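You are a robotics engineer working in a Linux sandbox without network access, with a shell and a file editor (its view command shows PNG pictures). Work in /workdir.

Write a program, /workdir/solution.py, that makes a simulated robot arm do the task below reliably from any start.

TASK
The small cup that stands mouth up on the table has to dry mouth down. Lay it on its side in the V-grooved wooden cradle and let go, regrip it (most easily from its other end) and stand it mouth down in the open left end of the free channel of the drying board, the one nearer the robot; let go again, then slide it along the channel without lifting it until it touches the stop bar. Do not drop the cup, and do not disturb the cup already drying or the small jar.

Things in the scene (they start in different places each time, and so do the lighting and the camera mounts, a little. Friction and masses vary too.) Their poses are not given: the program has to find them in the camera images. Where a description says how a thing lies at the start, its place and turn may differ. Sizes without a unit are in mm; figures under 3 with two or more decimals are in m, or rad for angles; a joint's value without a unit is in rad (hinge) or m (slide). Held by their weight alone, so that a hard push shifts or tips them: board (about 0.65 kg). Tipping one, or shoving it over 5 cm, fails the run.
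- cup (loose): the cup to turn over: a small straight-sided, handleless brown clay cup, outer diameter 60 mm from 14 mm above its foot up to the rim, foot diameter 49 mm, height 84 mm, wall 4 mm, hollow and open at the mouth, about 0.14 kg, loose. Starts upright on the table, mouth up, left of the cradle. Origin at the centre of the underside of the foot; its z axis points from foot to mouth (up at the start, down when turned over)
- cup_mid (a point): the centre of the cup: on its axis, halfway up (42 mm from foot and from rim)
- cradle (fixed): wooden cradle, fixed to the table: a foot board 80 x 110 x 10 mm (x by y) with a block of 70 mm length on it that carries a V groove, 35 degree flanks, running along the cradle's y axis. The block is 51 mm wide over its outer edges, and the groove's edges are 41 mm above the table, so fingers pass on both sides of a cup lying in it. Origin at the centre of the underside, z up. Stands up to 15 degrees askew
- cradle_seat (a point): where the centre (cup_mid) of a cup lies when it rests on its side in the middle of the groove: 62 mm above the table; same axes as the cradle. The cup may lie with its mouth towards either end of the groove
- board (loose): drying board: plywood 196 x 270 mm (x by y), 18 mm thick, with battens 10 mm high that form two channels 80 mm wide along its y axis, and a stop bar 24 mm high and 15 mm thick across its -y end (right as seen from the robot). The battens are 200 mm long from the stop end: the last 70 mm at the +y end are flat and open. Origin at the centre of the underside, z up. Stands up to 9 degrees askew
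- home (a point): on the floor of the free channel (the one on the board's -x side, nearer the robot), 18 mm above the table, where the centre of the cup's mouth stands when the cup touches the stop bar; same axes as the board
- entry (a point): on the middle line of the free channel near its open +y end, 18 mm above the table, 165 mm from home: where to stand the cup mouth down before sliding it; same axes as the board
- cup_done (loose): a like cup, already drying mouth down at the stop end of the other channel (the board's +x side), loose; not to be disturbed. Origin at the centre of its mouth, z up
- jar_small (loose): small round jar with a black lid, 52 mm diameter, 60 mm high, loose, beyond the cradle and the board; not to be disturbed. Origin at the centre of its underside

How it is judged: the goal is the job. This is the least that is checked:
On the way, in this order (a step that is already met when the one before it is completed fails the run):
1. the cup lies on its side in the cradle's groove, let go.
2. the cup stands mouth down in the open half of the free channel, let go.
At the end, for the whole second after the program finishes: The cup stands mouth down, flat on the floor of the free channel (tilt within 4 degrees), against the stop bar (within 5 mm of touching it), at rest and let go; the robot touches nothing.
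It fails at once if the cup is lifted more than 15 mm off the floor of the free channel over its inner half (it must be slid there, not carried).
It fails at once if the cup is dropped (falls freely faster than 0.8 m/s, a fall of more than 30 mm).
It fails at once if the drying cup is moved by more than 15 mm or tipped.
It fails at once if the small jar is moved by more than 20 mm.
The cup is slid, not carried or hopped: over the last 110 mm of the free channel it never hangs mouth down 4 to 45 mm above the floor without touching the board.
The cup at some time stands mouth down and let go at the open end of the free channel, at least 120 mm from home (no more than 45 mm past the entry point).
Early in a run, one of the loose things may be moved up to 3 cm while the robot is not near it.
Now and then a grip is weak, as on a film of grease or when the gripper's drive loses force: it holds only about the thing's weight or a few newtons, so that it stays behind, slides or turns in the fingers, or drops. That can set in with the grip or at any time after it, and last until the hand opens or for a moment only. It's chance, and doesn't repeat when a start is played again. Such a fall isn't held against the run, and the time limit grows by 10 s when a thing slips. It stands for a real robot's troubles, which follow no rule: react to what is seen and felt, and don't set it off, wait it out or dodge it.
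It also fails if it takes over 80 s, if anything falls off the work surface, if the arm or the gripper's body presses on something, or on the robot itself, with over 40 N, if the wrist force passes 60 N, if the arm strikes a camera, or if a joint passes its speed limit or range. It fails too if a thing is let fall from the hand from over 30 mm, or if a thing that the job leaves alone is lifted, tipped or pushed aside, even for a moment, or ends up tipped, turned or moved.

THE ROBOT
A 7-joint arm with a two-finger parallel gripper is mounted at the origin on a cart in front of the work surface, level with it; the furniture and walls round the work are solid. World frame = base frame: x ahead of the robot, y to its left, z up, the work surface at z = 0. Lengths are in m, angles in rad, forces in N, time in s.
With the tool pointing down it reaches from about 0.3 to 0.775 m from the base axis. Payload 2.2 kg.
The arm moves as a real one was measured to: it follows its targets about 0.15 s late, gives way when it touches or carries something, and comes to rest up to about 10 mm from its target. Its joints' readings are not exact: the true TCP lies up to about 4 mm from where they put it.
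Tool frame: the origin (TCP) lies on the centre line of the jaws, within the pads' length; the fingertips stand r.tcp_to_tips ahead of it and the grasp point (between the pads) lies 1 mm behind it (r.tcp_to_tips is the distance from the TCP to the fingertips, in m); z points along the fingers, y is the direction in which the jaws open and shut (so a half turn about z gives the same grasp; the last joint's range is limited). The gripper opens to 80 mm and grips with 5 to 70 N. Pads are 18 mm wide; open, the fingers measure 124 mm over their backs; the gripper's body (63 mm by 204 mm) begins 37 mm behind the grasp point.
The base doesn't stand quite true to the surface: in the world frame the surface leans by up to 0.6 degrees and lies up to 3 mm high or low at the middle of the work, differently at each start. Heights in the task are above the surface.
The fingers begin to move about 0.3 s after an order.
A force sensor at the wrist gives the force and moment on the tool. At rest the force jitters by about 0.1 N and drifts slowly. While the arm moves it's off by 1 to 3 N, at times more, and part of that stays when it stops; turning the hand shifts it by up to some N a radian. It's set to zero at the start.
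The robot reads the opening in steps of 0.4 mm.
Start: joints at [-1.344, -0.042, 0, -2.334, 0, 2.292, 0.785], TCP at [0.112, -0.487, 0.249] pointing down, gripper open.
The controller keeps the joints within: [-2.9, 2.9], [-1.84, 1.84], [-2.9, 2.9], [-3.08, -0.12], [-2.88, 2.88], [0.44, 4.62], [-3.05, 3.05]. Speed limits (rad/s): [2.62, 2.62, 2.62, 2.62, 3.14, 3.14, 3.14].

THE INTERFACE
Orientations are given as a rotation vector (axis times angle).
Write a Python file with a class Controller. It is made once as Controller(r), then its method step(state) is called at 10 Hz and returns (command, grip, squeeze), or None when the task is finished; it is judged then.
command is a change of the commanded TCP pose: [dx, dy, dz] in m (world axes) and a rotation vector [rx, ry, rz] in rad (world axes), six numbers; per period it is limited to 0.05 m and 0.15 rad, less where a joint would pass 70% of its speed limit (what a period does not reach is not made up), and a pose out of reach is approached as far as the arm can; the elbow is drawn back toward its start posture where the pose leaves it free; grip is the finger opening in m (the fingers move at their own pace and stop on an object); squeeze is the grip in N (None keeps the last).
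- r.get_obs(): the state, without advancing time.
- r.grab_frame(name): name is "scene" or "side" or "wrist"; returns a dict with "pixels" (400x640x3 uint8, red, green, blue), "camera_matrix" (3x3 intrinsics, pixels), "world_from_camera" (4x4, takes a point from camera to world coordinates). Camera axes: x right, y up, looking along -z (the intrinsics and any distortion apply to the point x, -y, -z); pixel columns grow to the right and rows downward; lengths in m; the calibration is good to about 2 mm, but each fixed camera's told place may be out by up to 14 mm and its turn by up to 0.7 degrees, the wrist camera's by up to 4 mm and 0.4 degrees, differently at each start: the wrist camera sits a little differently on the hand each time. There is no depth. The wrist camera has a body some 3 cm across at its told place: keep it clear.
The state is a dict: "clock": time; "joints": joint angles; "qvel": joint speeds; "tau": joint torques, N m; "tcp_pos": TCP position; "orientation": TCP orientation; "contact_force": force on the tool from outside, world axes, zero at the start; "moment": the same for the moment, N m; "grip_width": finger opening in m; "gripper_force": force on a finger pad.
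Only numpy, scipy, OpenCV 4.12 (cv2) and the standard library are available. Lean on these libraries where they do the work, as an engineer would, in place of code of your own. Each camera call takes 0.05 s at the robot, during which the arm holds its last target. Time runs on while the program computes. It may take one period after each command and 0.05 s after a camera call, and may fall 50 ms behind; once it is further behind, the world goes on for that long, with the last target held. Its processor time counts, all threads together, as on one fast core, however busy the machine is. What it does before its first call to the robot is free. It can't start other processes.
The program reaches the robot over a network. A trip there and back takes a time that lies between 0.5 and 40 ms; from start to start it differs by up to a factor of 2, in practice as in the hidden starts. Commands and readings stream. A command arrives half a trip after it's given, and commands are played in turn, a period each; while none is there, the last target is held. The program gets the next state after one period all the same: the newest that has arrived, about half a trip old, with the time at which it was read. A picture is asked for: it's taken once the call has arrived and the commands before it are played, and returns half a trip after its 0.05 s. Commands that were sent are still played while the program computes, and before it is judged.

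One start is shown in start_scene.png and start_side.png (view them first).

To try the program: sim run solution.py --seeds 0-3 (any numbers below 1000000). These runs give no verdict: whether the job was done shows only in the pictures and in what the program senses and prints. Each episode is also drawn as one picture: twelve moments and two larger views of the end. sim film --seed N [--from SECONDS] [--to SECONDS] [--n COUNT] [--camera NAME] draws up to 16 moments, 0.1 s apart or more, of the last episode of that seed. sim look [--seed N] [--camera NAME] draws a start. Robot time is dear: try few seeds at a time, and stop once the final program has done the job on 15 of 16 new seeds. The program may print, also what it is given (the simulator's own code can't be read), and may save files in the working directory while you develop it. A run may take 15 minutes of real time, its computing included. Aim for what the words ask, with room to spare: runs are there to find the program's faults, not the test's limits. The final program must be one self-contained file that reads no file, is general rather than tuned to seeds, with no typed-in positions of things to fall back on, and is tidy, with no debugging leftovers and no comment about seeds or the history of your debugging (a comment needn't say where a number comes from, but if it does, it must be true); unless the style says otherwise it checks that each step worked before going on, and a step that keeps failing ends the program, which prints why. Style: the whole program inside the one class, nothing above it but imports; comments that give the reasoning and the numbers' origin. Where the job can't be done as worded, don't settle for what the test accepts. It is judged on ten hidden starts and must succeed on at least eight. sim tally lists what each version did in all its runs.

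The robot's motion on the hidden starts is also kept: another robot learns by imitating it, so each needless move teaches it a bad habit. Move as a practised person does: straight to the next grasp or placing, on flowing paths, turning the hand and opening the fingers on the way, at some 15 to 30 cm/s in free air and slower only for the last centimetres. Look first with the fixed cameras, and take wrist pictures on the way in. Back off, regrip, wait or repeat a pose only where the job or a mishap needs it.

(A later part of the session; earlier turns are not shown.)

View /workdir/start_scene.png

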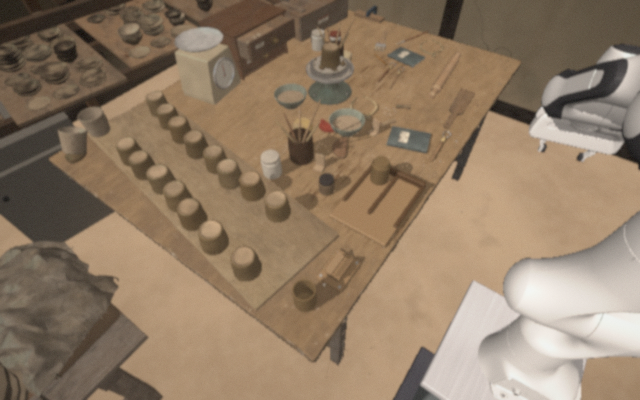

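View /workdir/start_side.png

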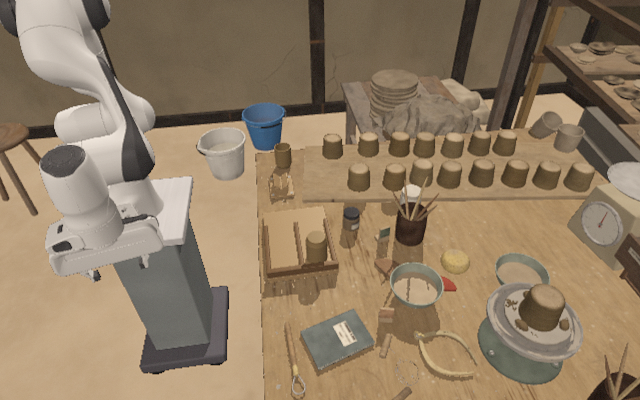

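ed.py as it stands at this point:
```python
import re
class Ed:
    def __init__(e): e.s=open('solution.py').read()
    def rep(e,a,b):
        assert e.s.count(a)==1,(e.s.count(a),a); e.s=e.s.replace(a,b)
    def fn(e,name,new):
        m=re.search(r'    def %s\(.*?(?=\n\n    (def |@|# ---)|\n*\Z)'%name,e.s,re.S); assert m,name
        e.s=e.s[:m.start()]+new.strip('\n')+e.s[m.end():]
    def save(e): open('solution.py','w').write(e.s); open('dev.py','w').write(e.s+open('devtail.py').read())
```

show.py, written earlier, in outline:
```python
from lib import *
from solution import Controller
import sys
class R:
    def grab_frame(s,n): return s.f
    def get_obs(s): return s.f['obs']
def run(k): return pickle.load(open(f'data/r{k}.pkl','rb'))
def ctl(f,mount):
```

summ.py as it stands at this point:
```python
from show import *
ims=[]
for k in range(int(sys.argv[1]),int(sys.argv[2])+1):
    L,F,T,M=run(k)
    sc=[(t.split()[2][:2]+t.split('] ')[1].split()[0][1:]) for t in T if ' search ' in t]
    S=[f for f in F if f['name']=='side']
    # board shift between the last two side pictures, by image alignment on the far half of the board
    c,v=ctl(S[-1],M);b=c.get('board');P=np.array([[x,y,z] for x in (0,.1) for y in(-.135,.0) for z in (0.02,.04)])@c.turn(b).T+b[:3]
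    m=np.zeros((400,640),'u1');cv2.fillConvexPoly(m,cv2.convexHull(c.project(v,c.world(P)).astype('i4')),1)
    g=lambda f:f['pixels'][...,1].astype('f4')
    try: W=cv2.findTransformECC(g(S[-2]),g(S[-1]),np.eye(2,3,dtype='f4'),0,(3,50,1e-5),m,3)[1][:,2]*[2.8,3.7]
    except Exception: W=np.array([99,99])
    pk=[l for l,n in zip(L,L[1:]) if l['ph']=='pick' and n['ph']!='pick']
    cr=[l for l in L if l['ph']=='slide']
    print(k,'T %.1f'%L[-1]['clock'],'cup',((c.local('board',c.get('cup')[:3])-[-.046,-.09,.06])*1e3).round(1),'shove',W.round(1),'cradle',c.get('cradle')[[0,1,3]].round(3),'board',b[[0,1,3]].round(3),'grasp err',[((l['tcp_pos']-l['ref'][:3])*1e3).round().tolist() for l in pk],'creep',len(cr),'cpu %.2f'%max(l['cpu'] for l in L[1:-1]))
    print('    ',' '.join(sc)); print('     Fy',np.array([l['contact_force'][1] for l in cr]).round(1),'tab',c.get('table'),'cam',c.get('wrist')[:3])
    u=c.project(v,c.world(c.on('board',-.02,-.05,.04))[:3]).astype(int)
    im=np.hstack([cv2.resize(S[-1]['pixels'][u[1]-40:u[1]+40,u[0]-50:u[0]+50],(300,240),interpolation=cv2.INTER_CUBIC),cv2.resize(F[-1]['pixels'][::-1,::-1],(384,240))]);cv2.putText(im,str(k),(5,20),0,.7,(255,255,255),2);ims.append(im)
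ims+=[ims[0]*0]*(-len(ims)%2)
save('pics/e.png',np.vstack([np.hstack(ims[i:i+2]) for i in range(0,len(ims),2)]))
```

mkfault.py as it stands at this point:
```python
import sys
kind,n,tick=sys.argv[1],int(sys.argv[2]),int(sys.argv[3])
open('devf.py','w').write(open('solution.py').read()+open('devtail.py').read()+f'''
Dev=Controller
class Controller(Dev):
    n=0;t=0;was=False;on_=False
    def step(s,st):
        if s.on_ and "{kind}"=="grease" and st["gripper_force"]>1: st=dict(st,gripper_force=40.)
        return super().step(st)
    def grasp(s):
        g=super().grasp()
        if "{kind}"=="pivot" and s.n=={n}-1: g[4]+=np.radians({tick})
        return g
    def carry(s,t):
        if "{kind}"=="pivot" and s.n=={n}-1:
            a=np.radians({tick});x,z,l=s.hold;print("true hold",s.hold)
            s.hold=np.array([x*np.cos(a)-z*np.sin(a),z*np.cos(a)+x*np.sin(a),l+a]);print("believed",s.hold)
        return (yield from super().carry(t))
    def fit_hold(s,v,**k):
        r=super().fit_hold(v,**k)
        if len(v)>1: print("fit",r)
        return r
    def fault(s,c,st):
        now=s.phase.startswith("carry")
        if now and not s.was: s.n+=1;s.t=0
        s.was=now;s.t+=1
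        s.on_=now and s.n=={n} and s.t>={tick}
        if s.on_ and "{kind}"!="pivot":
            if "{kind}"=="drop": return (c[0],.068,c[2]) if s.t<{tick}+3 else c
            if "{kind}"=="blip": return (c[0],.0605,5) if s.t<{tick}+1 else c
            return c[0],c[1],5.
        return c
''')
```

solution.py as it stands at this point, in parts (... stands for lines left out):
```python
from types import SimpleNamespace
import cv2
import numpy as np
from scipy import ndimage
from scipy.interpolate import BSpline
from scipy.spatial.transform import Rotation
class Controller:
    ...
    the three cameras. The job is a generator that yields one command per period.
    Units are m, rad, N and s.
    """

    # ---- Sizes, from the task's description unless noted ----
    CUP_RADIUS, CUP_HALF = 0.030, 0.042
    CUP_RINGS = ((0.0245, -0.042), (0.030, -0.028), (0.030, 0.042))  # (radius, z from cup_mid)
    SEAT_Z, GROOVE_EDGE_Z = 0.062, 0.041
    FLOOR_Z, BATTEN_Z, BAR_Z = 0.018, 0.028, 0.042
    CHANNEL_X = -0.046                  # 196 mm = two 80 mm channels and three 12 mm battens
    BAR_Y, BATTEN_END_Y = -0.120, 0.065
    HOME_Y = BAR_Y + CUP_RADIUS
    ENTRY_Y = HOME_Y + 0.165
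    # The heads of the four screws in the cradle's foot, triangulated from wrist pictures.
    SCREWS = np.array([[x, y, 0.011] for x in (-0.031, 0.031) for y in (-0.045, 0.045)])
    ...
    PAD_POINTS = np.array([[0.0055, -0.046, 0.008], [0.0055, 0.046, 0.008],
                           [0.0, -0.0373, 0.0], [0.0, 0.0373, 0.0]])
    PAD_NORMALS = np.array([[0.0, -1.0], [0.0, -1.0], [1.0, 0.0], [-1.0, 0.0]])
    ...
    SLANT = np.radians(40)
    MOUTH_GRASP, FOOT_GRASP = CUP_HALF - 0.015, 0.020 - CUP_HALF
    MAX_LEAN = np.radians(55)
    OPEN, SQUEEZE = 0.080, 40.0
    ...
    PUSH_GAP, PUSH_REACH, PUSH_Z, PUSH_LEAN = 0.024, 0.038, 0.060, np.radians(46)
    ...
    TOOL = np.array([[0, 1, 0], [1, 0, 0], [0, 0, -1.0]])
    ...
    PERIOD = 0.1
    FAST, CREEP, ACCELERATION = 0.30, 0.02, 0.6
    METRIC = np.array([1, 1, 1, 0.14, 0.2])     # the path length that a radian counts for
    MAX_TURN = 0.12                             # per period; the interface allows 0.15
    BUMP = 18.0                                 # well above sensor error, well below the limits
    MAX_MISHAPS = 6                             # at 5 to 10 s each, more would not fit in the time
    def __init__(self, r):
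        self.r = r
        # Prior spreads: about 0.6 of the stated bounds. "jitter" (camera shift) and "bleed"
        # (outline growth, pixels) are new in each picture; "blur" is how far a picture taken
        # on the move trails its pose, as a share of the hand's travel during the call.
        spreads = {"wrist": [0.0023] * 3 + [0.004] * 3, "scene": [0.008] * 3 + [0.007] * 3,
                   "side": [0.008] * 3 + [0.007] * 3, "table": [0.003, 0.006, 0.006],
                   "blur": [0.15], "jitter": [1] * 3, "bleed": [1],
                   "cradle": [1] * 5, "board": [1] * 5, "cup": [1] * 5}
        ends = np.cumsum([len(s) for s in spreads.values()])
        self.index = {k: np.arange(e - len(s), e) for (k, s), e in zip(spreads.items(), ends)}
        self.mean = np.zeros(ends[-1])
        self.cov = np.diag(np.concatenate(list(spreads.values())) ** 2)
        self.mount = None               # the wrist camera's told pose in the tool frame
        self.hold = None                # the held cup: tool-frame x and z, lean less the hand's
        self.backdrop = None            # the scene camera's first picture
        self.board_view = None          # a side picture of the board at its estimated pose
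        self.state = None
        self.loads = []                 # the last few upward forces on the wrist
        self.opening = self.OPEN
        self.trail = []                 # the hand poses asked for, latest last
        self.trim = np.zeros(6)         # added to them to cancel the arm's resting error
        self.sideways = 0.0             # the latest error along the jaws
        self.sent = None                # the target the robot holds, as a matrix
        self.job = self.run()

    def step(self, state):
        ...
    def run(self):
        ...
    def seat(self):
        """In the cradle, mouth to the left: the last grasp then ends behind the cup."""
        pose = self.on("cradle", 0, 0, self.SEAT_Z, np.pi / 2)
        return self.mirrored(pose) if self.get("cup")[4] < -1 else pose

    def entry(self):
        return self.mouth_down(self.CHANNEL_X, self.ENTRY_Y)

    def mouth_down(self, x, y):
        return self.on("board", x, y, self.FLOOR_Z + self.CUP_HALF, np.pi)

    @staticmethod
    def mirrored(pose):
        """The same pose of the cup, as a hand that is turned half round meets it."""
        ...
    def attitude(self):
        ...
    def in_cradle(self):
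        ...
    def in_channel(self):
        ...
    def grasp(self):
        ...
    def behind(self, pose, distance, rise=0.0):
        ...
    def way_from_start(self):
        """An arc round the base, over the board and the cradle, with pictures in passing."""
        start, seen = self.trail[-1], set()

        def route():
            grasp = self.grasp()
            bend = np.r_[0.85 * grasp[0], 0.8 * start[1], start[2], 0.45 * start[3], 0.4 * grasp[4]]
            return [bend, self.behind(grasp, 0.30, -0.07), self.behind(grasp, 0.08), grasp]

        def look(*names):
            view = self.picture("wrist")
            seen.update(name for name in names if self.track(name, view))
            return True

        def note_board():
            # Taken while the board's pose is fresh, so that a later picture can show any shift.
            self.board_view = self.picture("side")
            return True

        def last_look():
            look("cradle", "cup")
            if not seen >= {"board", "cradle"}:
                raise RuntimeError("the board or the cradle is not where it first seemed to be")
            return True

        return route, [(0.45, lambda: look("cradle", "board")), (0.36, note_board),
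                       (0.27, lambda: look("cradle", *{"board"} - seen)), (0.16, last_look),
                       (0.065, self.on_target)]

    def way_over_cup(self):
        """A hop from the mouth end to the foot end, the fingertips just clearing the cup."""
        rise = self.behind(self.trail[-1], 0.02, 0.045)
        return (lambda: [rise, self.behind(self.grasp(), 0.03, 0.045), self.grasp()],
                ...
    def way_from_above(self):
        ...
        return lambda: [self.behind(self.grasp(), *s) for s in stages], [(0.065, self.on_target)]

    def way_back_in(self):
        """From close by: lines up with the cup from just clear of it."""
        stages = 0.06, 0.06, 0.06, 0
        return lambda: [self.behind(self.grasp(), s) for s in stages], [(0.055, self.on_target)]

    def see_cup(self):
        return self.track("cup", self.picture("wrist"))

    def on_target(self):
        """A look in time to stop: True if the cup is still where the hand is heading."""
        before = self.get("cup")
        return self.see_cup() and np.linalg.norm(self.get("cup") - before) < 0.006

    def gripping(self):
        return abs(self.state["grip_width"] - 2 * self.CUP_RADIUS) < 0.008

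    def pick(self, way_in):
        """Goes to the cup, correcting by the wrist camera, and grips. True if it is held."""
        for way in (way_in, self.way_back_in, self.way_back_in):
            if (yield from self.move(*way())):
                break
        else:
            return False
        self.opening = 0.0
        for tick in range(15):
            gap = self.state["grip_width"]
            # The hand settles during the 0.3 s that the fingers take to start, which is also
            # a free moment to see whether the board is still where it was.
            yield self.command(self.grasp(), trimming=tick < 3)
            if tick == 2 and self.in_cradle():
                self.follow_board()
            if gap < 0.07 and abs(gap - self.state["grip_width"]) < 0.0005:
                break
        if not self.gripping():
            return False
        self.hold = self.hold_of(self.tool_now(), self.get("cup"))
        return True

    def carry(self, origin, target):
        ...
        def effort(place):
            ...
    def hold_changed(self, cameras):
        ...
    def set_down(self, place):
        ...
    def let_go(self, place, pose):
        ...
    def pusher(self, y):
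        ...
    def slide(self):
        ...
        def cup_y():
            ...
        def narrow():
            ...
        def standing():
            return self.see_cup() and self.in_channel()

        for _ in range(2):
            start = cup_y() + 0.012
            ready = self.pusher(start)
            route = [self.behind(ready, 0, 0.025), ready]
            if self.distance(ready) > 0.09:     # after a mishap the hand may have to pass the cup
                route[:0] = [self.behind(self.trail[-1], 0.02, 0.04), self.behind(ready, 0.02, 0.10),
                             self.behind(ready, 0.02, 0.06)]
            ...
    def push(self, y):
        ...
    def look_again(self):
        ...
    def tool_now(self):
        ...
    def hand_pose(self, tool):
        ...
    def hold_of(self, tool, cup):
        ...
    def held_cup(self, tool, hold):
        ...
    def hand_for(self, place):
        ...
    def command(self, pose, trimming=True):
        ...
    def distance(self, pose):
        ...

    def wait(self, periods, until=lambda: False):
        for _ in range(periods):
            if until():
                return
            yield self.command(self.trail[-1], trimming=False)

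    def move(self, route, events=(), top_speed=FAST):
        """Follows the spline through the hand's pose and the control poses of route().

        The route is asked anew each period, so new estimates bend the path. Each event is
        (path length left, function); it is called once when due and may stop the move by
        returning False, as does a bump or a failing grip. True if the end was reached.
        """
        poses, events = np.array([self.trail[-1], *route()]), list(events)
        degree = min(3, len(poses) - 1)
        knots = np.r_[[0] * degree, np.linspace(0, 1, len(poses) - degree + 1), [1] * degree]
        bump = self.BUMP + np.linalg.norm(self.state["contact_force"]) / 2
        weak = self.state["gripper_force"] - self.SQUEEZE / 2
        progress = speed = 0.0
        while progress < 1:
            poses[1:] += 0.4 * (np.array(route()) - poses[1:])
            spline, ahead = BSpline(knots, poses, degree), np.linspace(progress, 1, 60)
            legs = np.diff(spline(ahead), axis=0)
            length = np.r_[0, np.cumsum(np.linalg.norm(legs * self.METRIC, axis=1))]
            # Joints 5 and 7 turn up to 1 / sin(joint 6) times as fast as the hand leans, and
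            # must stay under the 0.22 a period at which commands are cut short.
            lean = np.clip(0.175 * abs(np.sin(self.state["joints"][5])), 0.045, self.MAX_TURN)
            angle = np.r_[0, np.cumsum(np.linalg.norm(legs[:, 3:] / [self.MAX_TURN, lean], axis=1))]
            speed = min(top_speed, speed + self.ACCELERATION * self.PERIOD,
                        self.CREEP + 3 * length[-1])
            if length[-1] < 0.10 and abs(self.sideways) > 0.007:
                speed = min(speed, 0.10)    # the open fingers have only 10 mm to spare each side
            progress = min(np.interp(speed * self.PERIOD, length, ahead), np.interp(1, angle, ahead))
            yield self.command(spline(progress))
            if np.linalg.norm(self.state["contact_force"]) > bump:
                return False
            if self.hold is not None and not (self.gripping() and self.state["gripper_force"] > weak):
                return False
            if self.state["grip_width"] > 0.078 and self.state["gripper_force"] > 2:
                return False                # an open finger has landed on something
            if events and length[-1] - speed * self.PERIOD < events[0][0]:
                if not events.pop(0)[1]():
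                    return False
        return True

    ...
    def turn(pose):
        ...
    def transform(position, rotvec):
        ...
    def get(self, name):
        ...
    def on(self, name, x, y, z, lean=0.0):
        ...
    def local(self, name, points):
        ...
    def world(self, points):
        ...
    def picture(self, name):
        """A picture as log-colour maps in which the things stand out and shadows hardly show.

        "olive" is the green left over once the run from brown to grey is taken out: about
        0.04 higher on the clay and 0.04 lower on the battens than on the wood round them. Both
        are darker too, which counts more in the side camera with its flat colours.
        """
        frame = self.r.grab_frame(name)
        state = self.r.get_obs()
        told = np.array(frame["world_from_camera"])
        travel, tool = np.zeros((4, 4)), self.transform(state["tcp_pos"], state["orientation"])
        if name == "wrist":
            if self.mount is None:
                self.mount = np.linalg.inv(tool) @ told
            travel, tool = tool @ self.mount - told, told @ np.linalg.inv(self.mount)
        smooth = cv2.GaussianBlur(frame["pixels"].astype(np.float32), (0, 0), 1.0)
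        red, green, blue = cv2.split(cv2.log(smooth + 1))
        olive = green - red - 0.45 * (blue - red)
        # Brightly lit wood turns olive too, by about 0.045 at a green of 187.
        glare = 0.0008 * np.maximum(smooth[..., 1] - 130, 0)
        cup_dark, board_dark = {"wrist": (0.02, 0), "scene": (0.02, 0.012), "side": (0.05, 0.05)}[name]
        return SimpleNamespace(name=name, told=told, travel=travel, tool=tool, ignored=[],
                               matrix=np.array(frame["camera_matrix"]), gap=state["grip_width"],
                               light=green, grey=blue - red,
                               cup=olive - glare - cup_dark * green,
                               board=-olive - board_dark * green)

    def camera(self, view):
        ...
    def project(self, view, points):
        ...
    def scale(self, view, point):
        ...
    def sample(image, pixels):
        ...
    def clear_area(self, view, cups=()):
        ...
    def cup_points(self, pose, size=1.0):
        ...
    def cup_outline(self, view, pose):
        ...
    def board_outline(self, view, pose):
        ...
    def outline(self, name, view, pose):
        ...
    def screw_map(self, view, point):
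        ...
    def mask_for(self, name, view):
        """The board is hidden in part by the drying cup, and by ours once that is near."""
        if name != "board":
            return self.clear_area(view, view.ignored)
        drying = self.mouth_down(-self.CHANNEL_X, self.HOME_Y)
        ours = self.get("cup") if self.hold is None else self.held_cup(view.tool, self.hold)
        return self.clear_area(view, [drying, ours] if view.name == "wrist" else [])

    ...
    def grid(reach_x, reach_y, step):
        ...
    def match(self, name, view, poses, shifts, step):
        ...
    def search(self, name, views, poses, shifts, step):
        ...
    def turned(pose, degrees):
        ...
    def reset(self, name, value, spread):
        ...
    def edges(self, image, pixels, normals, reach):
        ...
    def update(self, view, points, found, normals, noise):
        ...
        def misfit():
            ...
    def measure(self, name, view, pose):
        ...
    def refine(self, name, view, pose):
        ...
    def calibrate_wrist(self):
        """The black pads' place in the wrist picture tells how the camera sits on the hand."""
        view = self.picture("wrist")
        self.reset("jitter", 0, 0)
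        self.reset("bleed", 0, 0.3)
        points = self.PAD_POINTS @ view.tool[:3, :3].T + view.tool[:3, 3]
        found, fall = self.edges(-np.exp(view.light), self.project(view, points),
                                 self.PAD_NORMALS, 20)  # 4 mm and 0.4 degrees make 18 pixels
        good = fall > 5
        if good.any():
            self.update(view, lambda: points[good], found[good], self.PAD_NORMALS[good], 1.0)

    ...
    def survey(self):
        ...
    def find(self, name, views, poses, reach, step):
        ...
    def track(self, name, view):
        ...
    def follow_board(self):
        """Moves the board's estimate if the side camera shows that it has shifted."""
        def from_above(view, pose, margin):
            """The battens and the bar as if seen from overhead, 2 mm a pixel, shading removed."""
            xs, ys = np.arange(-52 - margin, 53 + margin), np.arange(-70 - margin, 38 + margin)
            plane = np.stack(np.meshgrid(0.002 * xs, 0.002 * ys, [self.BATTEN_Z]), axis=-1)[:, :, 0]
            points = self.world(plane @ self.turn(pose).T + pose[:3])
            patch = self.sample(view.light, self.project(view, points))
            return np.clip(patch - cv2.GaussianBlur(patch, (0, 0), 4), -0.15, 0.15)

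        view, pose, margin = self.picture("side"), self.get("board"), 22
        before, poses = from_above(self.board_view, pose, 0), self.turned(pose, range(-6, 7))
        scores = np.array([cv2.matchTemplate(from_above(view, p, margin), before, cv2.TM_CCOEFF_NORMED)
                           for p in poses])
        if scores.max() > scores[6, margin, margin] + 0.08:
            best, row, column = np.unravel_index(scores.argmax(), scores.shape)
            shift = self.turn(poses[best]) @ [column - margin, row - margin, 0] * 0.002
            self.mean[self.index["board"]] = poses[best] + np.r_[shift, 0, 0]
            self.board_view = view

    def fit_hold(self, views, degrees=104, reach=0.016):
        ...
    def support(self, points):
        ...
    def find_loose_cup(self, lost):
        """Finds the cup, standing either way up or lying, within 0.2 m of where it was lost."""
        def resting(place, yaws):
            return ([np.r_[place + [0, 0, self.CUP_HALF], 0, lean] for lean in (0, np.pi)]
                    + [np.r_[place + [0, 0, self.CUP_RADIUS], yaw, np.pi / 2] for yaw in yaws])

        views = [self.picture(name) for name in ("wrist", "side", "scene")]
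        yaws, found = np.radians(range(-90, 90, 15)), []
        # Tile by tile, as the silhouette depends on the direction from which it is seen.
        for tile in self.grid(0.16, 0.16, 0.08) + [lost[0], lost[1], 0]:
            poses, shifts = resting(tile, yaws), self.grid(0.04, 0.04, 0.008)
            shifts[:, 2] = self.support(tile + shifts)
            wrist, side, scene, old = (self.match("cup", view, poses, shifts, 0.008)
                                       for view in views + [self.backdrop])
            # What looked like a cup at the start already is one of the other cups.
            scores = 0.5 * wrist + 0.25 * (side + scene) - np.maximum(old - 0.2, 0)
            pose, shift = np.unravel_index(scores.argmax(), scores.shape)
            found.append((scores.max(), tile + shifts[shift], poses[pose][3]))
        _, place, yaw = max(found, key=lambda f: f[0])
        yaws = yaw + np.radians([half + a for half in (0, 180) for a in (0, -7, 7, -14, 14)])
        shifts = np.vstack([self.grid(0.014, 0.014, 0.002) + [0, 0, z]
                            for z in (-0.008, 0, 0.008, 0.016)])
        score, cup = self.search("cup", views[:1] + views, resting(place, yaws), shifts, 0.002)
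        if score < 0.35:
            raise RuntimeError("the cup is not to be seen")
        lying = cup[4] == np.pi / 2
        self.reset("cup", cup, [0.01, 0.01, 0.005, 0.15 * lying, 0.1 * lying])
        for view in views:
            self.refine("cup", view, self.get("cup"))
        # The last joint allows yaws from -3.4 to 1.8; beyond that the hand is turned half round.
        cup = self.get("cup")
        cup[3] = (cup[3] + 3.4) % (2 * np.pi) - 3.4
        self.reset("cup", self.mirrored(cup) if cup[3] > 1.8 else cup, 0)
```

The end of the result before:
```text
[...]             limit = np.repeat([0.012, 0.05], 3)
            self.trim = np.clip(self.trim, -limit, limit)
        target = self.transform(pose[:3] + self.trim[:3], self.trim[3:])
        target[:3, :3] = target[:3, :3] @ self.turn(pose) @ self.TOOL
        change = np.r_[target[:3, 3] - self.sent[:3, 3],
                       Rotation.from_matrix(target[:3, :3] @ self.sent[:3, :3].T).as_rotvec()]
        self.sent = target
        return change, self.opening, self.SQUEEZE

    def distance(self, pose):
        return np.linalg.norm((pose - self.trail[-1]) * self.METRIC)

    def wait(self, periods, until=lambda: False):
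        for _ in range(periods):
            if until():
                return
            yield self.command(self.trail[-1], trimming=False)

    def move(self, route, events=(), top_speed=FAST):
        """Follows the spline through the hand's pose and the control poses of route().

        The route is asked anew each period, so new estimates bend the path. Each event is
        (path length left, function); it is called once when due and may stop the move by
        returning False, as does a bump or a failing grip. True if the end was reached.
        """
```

```bash
cd /workdir; cat > edit10.py <<'E'
from ed import *
e=Ed()
e.rep("SEAT_Z, GROOVE_EDGE_Z = 0.062, 0.041","SEAT_Z = 0.062")
e.rep(", top_speed=FAST)",")");e.rep("min(top_speed,","min(self.FAST,")
e.fn('gripping','''
    def gripping(self):
        """True if the fingers have stopped on the cup, even if only on its 49 mm foot."""
        return 0.047 < self.state["grip_width"] < 0.068
''')
e.fn('see_cup','''
    def see_cup(self):
        self.cup_seen = self.track("cup", self.picture("wrist"))
        return self.cup_seen
''')
e.rep('''        self.backdrop = None ''','''        self.cup_seen = True            # whether the latest look for the cup found it
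        self.backdrop = None ''')
e.rep('''                break
        else:
            return False
        self.opening = 0.0''','''                break
            if not self.cup_seen:
                return False
        else:
            return False
        self.opening = 0.0''')
e.rep('''            view = self.picture("wrist")
            seen.update(name for name in names if self.track(name, view))
''','''            view = self.picture("wrist")
            names += () if "board" in seen else ("board",)
            seen.update(name for name in names if self.track(name, view))
''')
e.rep('''[(0.45, lambda: look("cradle", "board")), (0.36, note_board),
                       (0.27, lambda: look("cradle", *{"board"} - seen)), (0.16, last_look),
                       (0.065, self.on_target)]''','''[(0.45, lambda: look("cradle")), (0.36, note_board),
                       (0.27, lambda: look("cradle")), (0.16, last_look), (0.065, self.on_target)]''')
e.rep('''                route[:0] = [self.behind(self.trail[-1], 0.02, 0.04), self.behind(ready, 0.02, 0.10),
                             self.behind(ready, 0.02, 0.06)]''','''                route[:0] = [self.behind(ready, 0.02, rise) for rise in (0.12, 0.06)]''')
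e.rep("if self.distance(ready) > 0.09:     # after a mishap the hand may have to pass the cup","if self.distance(ready) > 0.10:     # after a mishap the hand may have to pass the cup")
e.rep('''                route[:0] = [self.behind(ready, 0.02, rise) for rise in (0.12, 0.06)]''','''                over = self.behind(self.trail[-1], 0, max(0.15 - self.trail[-1][2], 0))
                route[:0] = [over, self.behind(ready, 0.02, 0.10), self.behind(ready, 0.02, 0.06)]''')
e.rep('''            angle = np.r_[0, np.cumsum(np.linalg.norm(legs[:, 3:] / [self.MAX_TURN, lean], axis=1))]
''','''            periods = np.r_[0, np.cumsum(np.hypot(legs[:, 3] / self.MAX_TURN, legs[:, 4] / lean))]
''')
e.rep('''length, ahead), np.interp(1, angle, ahead))''','''length, ahead),
                           np.interp(1, periods, ahead))''')
e.rep('''            if self.hold is not None and not (self.gripping() and self.state["gripper_force"] > weak):
''','''            pad = self.state["gripper_force"]
            if self.hold is not None and not (self.gripping() and pad > weak):
''')
e.rep('''> 0.078 and self.state["gripper_force"] > 2:''','''> 0.078 and pad > 2:''')
e.rep('''        cup_dark, board_dark = {"wrist": (0.02, 0), "scene": (0.02, 0.012), "side": (0.05, 0.05)}[name]''','''        cup_dark, board_dark = {"wrist": (0.02, 0), "scene": (0.02, 0.012),
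                                "side": (0.05, 0.05)}[name]''')
e.rep('''before, cv2.TM_CCOEFF_NORMED)
                           for p in poses])''','''before,
                                             cv2.TM_CCOEFF_NORMED) for p in poses])''')
e.save()
E
python3 edit10.py; sed -i "s/l\['ph'\]=='slide'\]/l['ph']=='slide\/push'][-5:]/; s/'     Fy',np.array(\[l\['contact_force'\]\[1\] for l in cr\]).round(1)/'     pad',np.array([l['gripper_force'] for l in cr]).round(2)/" summ.py
for a in "drop 2 21 30" "drop 2 14 31" "drop 1 13 32"; do set -- $a; python3 mkfault.py $1 $2 $3; sim run devf.py --seeds $4; done; python3 summ.py 20 22
```

```text
seed 30: ran (7.2 s, 0.66 s of it while the program computed)
  peaks (forces smoothed over 0.04 s; joint_speed as a share of its limit): {'wrist_N': 2.19, 'joint_speed': 0.4}
  printed:
    Traceback (most recent call last):
      File "/workdir/devf.py", line 957, in step
        try: c=super().step(st)
               ~~~~~~~~~~~~^^^^
      File "/workdir/devf.py", line 95, in step
        return next(self.job, None)
      File "/workdir/devf.py", line 123, in run
        place = yield from self.carry(origin, target)
                           ~~~~~~~~~~^^^^^^^^^^^^^^^^
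    TypeError: Controller.carry() takes 2 positional arguments but 3 were given
    
    log 20
seed 30 drawn, picture: /workdir/pics/film_36_30.png
1 run
seed 31: ran (7.21 s, 0.57 s of it while the program computed)
  peaks (forces smoothed over 0.04 s; joint_speed as a share of its limit): {'wrist_N': 5.41, 'joint_speed': 0.39}
  printed:
    Traceback (most recent call last):
      File "/workdir/devf.py", line 957, in step
        try: c=super().step(st)
               ~~~~~~~~~~~~^^^^
      File "/workdir/devf.py", line 95, in step
        return next(self.job, None)
      File "/workdir/devf.py", line 123, in run
        place = yield from self.carry(origin, target)
                           ~~~~~~~~~~^^^^^^^^^^^^^^^^
    TypeError: Controller.carry() takes 2 positional arguments but 3 were given
    
    log 21
seed 31 drawn, picture: /workdir/pics/film_37_31.png
1 run
seed 32: ran (7.82 s, 0.66 s of it while the program computed)
  peaks (forces smoothed over 0.04 s; joint_speed as a share of its limit): {'wrist_N': 2.84, 'joint_speed': 0.38}
  printed:
    Traceback (most recent call last):
      File "/workdir/devf.py", line 957, in step
        try: c=super().step(st)
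               ~~~~~~~~~~~~^^^^
      File "/workdir/devf.py", line 95, in step
        return next(self.job, None)
      File "/workdir/devf.py", line 123, in run
        place = yield from self.carry(origin, target)
                           ~~~~~~~~~~^^^^^^^^^^^^^^^^
    TypeError: Controller.carry() takes 2 positional arguments but 3 were given
    
    log 22
seed 32 drawn, picture: /workdir/pics/film_38_32.png
1 run
20 T 5.8 cup [ 34.2 521.1 -18.6] shove [0. 0.] cradle [ 0.443 -0.046 -0.202] board [ 0.492 -0.339  0.033] grasp err [[3.0, -0.0, 1.0]] creep 0 cpu 0.04
     cr.71 bo.94 cr.93 cr.92 cu.95 cu.00
     pad [] tab [ 0.0004  0.0025 -0.0108] cam [0.0012 0.0025 0.0027]
21 T 5.8 cup [ -5.5 503.6 -18.3] shove [-0.  0.] cradle [ 0.442 -0.033 -0.172] board [ 0.529 -0.28   0.14 ] grasp err [[2.0, 1.0, -1.0]] creep 0 cpu 0.06
     cr.68 bo.96 cr.74 cr.40 cu.97 cu.97
     pad [] tab [ 0.0022  0.0017 -0.0037] cam [-0.0008 -0.001   0.0001]
22 T 6.4 cup [-16.  568.9 -19.5] shove [ 0. -0.] cradle [0.461 0.046 0.085] board [ 0.54  -0.265  0.003] grasp err [[2.0, -0.0, 1.0]] creep 0 cpu 0.06
     cr.63 bo.92 cr.85 cr.47 cu.97 cu.95 cu.00
     pad [] tab [ 0.0027  0.0022 -0.0071] cam [ 0.0012  0.0011 -0.001 ]
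```

```bash
cd /workdir; sed -i 's/def carry(s,t)/def carry(s,*t)/; s/super().carry(t)/super().carry(*t)/' mkfault.py
for a in "drop 2 21 30" "drop 2 14 31" "drop 1 13 32"; do set -- $a; python3 mkfault.py $1 $2 $3; sim run devf.py --seeds $4 | tee /tmp/o; grep -q Traceback /tmp/o && break; done; python3 summ.py 23 25; for k in 23 24 25; do python3 show.py $k t | grep -E "search cup \[[0-9]+, "; done
```

```text
seed 30: ran (21.95 s, 0.6 s of it while the program computed)
  peaks (forces smoothed over 0.04 s; joint_speed as a share of its limit): {'wrist_N': 5.19, 'joint_speed': 0.68}
  printed:
    The cup stands mouth down against the stop bar.
    log 23
seed 30 drawn, picture: /workdir/pics/film_39_30.png
1 run
seed 31: ran (33.87 s, 2.54 s of it while the program computed)
  peaks (forces smoothed over 0.04 s; joint_speed as a share of its limit): {'wrist_N': 6.63, 'joint_speed': 0.69}
  printed:
    Looking again: the cup slipped.
    Looking again: the grasp failed.
    The cup stands mouth down against the stop bar.
    log 24
seed 31 drawn, picture: /workdir/pics/film_40_31.png
1 run
seed 32: ran (28.38 s, 1.49 s of it while the program computed)
  peaks (forces smoothed over 0.04 s; joint_speed as a share of its limit): {'wrist_N': 14.86, 'joint_speed': 0.6}
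  printed:
    Looking again: the cup slipped.
    The cup stands mouth down against the stop bar.
    log 25
seed 32 drawn, picture: /workdir/pics/film_41_32.png
1 run
23 T 20.5 cup [ 1.8 -2.  -0.9] shove [ 0.2 -0. ] cradle [ 0.443 -0.046 -0.202] board [ 0.492 -0.339  0.033] grasp err [[3.0, -0.0, 1.0], [3.0, 0.0, 1.0]] creep 5 cpu 0.06
     cr.71 bo.94 cr.93 cr.92 cu.95 cu.00 cu.99 cu.96 cu.00 cu.99 cu.99 cu.95 cu.93
     pad [0.2  0.19 0.19 0.19 0.88] tab [-0.0004  0.0022 -0.0103] cam [0.0014 0.0027 0.0024]
24 T 32.4 cup [ 2.   0.2 -0.6] shove [26.2 88.4] cradle [ 0.442 -0.034 -0.175] board [ 0.529 -0.281  0.139] grasp err [[2.0, 1.0, -1.0], [4.0, 0.0, 0.0], [3.0, -1.0, 2.0]] creep 5 cpu 1.12
     cr.68 bo.96 cr.74 cr.41 cu.97 cu.96 cu.95 cu.92 cu.97 cu.98 cu.95 cu.47 cu.27 cu.63 cu.93 cu.69 cu.79 cu.99 cu.98
     pad [0.23 0.24 0.23 0.22 0.54] tab [ 0.0023  0.0054 -0.0037] cam [-0.0009 -0.0009  0.0002]
25 T 26.9 cup [ 3.7  1.  -0.2] shove [-0.   0.1] cradle [0.461 0.046 0.086] board [ 0.54  -0.264  0.002] grasp err [[2.0, -0.0, 1.0], [2.0, 1.0, 2.0], [3.0, 1.0, 1.0]] creep 5 cpu 1.12
     cr.63 bo.92 cr.85 cr.47 cu.97 cu.95 cu.00 cu.99 cu.98 cu.00 cu.92 cu.00 cu.00 cu.00 cu.88 cu.99
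     pad [0.27 0.27 0.27 0.26 0.48] tab [ 0.0024  0.0037 -0.0055] cam [ 0.0012  0.0011 -0.0011]
17.12 search cup [14, 14, 15, 16] 0.47 [ 0.4096 -0.315   0.022   0.1396  1.5708]
21.09 search cup [18, 18, 19, 20] 0.63 [ 0.5894 -0.365   0.052   0.      3.1416]
10.10 search cup [10, 10, 11, 12] 0.98 [0.4572 0.1455 0.03   0.1222 1.5708]
```

```bash
cd /workdir; python3 show.py 24 tp 14 40
```

View /workdir/pics/o.png

```text
14.66 search cup [13] 0.95 [ 0.4558 -0.16    0.1048  0.0611  2.7353]
17.12 search cup [14, 14, 15, 16] 0.47 [ 0.4096 -0.315   0.022   0.1396  1.5708]
17.12    fit cup wrist 14 [ 0.4079 -0.3142  0.022   0.1522  1.5709] tab [ 0.0019  0.0027 -0.0033] cam [-0.0007 -0.0009  0.0001] [0.0779]
17.12    fit cup side 15 [ 0.408  -0.3153  0.0201  0.1377  1.5261] tab [ 0.0019  0.0029 -0.0031] cam [-0.0007 -0.0009  0.    ] [0.0668]
17.12    fit cup scene 16 [ 0.4074 -0.315   0.019   0.1435  1.5498] tab [ 0.0019  0.0029 -0.0026] cam [-0.0007 -0.0009  0.0001] [0.0721]
19.23 search cup [17] 0.27 [ 0.4074 -0.295   0.019   0.1435  1.5498]
21.09 search cup [18, 18, 19, 20] 0.63 [ 0.5894 -0.365   0.052   0.      3.1416]
21.09    fit cup wrist 18 [ 0.5886 -0.3651  0.0524  0.      3.1416] tab [ 0.0019  0.003  -0.0027] cam [-0.0007 -0.0009  0.0001] [0.072]
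21.09    fit cup side 19 [ 0.5868 -0.3644  0.0588  0.      3.1416] tab [ 0.0017  0.0036 -0.0032] cam [-0.0008 -0.0009  0.0001] [0.1228]
21.09    fit cup scene 20 [ 0.5887 -0.3639  0.0555  0.      3.1416] tab [ 0.0017  0.0034 -0.0029] cam [-0.0008 -0.0009  0.0001] [0.1808]
23.88 search cup [21] 0.93 [ 0.5927 -0.3599  0.0555  0.      3.1416]
23.88    fit cup wrist 21 [ 0.5908 -0.3584  0.0564  0.      3.1416] tab [ 0.0023  0.0057 -0.0047] cam [-0.0009 -0.001   0.0002] [0.162]
26.15 search cup [22] 0.69 [ 0.535  -0.2783  0.1043  0.0813  3.1656]
26.15 search cup [22] 0.79 [ 0.5348 -0.2756  0.1072  0.0813  3.1656]
29.22 search cup [23] 0.99 [ 0.4727 -0.2134  0.06    0.1383  3.1416]
29.22    fit cup wrist 23 [ 0.4719 -0.2093  0.0602  0.1383  3.1416] tab [ 0.0025  0.0057 -0.0047] cam [-0.0009 -0.001   0.0003] [0.1619]
32.38 search cup [24] 0.98 [ 0.495  -0.3728  0.06    0.1386  3.1416]
32.38    fit cup wrist 24 [ 0.4975 -0.3761  0.0594  0.1386  3.1416] tab [ 0.0023  0.0054 -0.0037] cam [-0.0009 -0.0009  0.0002] [0.1546]
```

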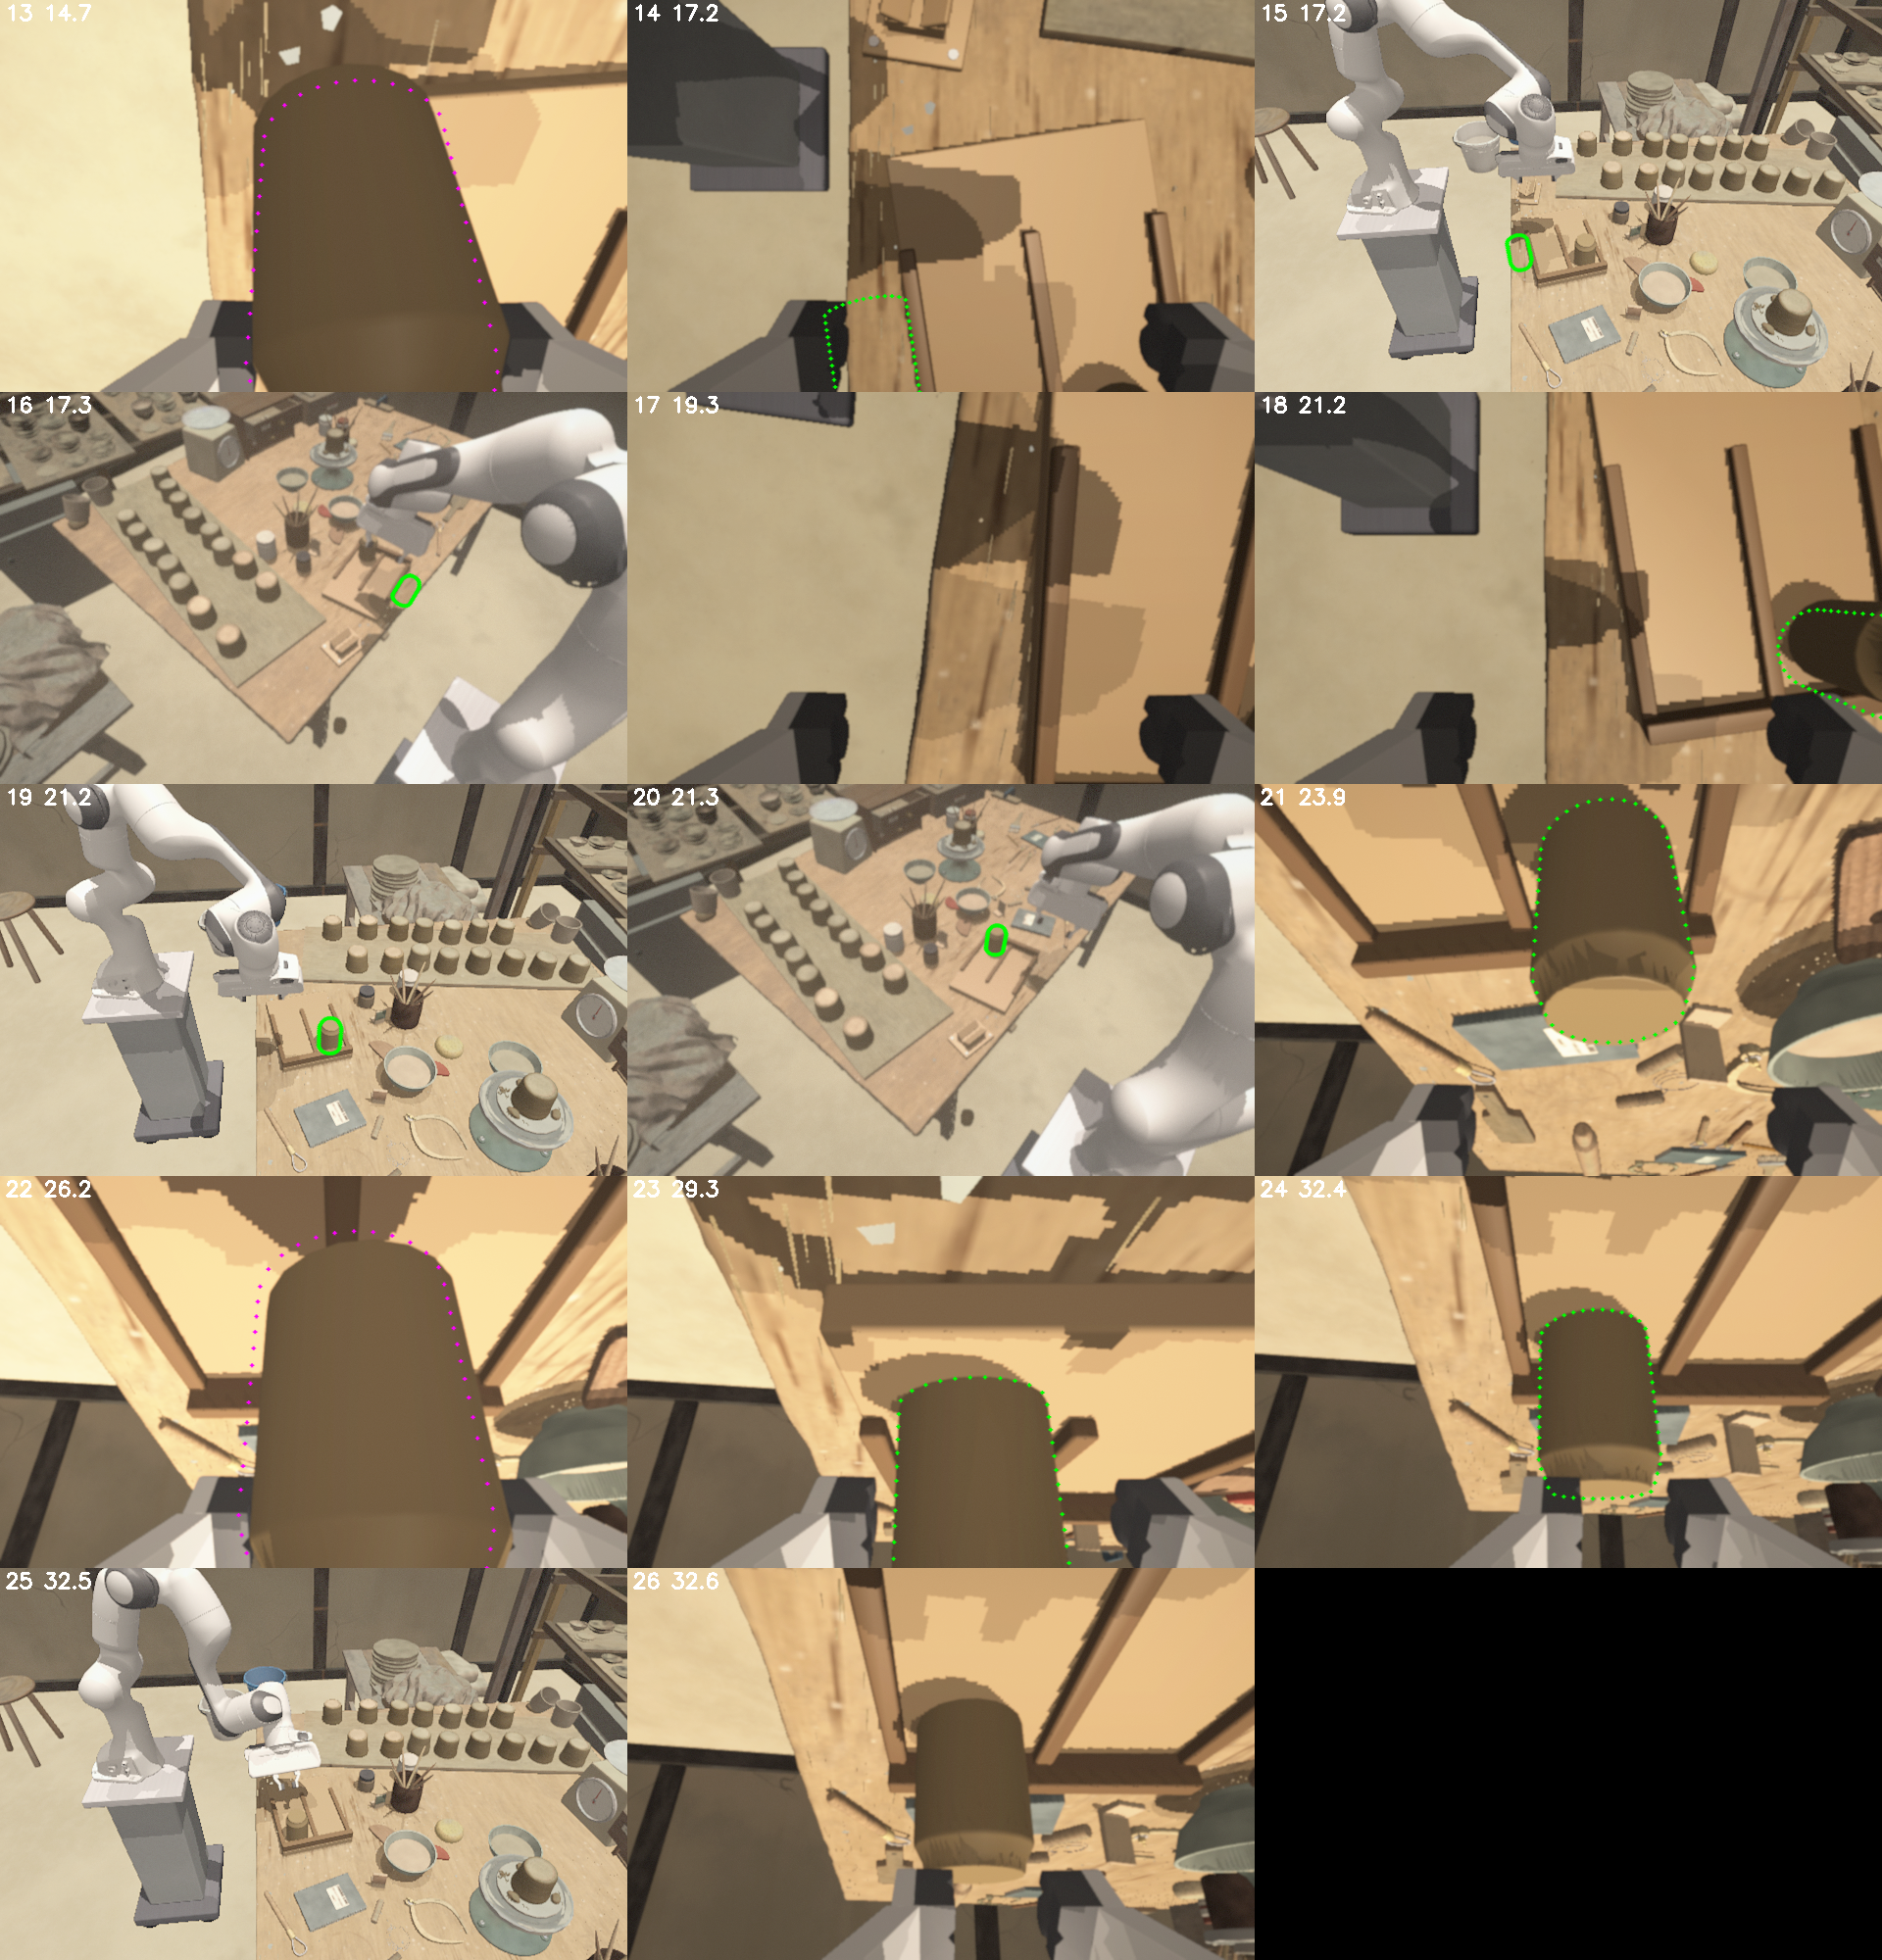

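```bash
cd /workdir; cat > edit11.py <<'E'
from ed import *
e=Ed()
e.rep('''            # What looked like a cup at the start already is one of the other cups.
            scores = 0.5 * wrist + 0.25 * (side + scene) - np.maximum(old - 0.2, 0)
''','''            # The drying cup is not ours, nor is anything that looked like a cup at the start.
            scores = 0.5 * wrist + 0.25 * (side + scene) - np.maximum(old - 0.2, 0)
            scores[:, np.linalg.norm((tile + shifts - self.drying()[:3])[:, :2], axis=1) < 0.05] = 0
''')
e.rep('''        _, place, yaw = max(found''','''        rough, place, yaw = max(found''')
e.rep('''        if score < 0.35:
            raise RuntimeError("the cup is not to be seen")''','''        if min(rough, score) < 0.55:
            raise RuntimeError("the cup is not to be seen; it may have left the table")''')
e.rep('''    def mouth_down(self''','''    def drying(self):
        return self.mouth_down(-self.CHANNEL_X, self.HOME_Y)

    def mouth_down(self''')
e.rep('''        drying = self.mouth_down(-self.CHANNEL_X, self.HOME_Y)
''','');e.rep("[drying, ours]","[self.drying(), ours]")
e.save()
E
python3 edit11.py; cat > rs.py <<'E'
from show import *
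src=open('solution.py').read().replace("        if min(rough","        print('%.2f %.2f'%(rough,score),end=' ')\n        if min(rough");ns={};exec(src,ns)
import show;show.Controller=ns['Controller']
for k in range(1,26):
    L,F,T,M=run(k)
    for i,f in enumerate(F):
        if f['name']=='scene' and i>2:
            c,v=ctl(F[i-2],M);c0,c.backdrop=ctl(F[1],M);c0.mean=F[2]['fits'][-1][1];c.backdrop.ignored=[c0.get('cup')]
            V={g['name']:ctl(g,M)[1] for g in F[i-2:i+1]};c.picture=V.get;print(k,i,end=' ')
            try: c.find_loose_cup(c.get('cup'));print(c.get('cup'))
            except RuntimeError as x: print(x)
E
OMP_NUM_THREADS=1 python3 rs.py
```

```text
7 12 0.76 0.92 [0.5045 0.0802 0.0391 0.     0.    ]
8 17 0.94 0.89 [ 0.5011 -0.1638  0.0469 -0.1333  1.5436]
9 16 0.91 0.82 [0.5003 0.1507 0.0488 0.     3.1416]
10 13 0.98 0.98 [0.4518 0.1406 0.0291 0.3618 1.5687]
11 14 0.96 0.97 [0.4665 0.1172 0.0411 0.     0.    ]
11 19 0.95 0.96 [0.4845 0.0902 0.0276 0.2473 1.5907]
11 26 0.95 0.97 [0.4838 0.0888 0.0285 0.2338 1.5772]
15 10 0.94 0.91 [ 0.5019  0.2288  0.029  -2.6678  1.5376]
17 10 0.85 0.76 [ 0.5177  0.1351  0.0338 -1.7679  1.3855]
24 16 0.51 0.47 the cup is not to be seen; it may have left the table
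24 20 0.39 0.36 the cup is not to be seen; it may have left the table
25 12 0.99 0.98 [0.4588 0.147  0.0282 0.1066 1.5733]
```

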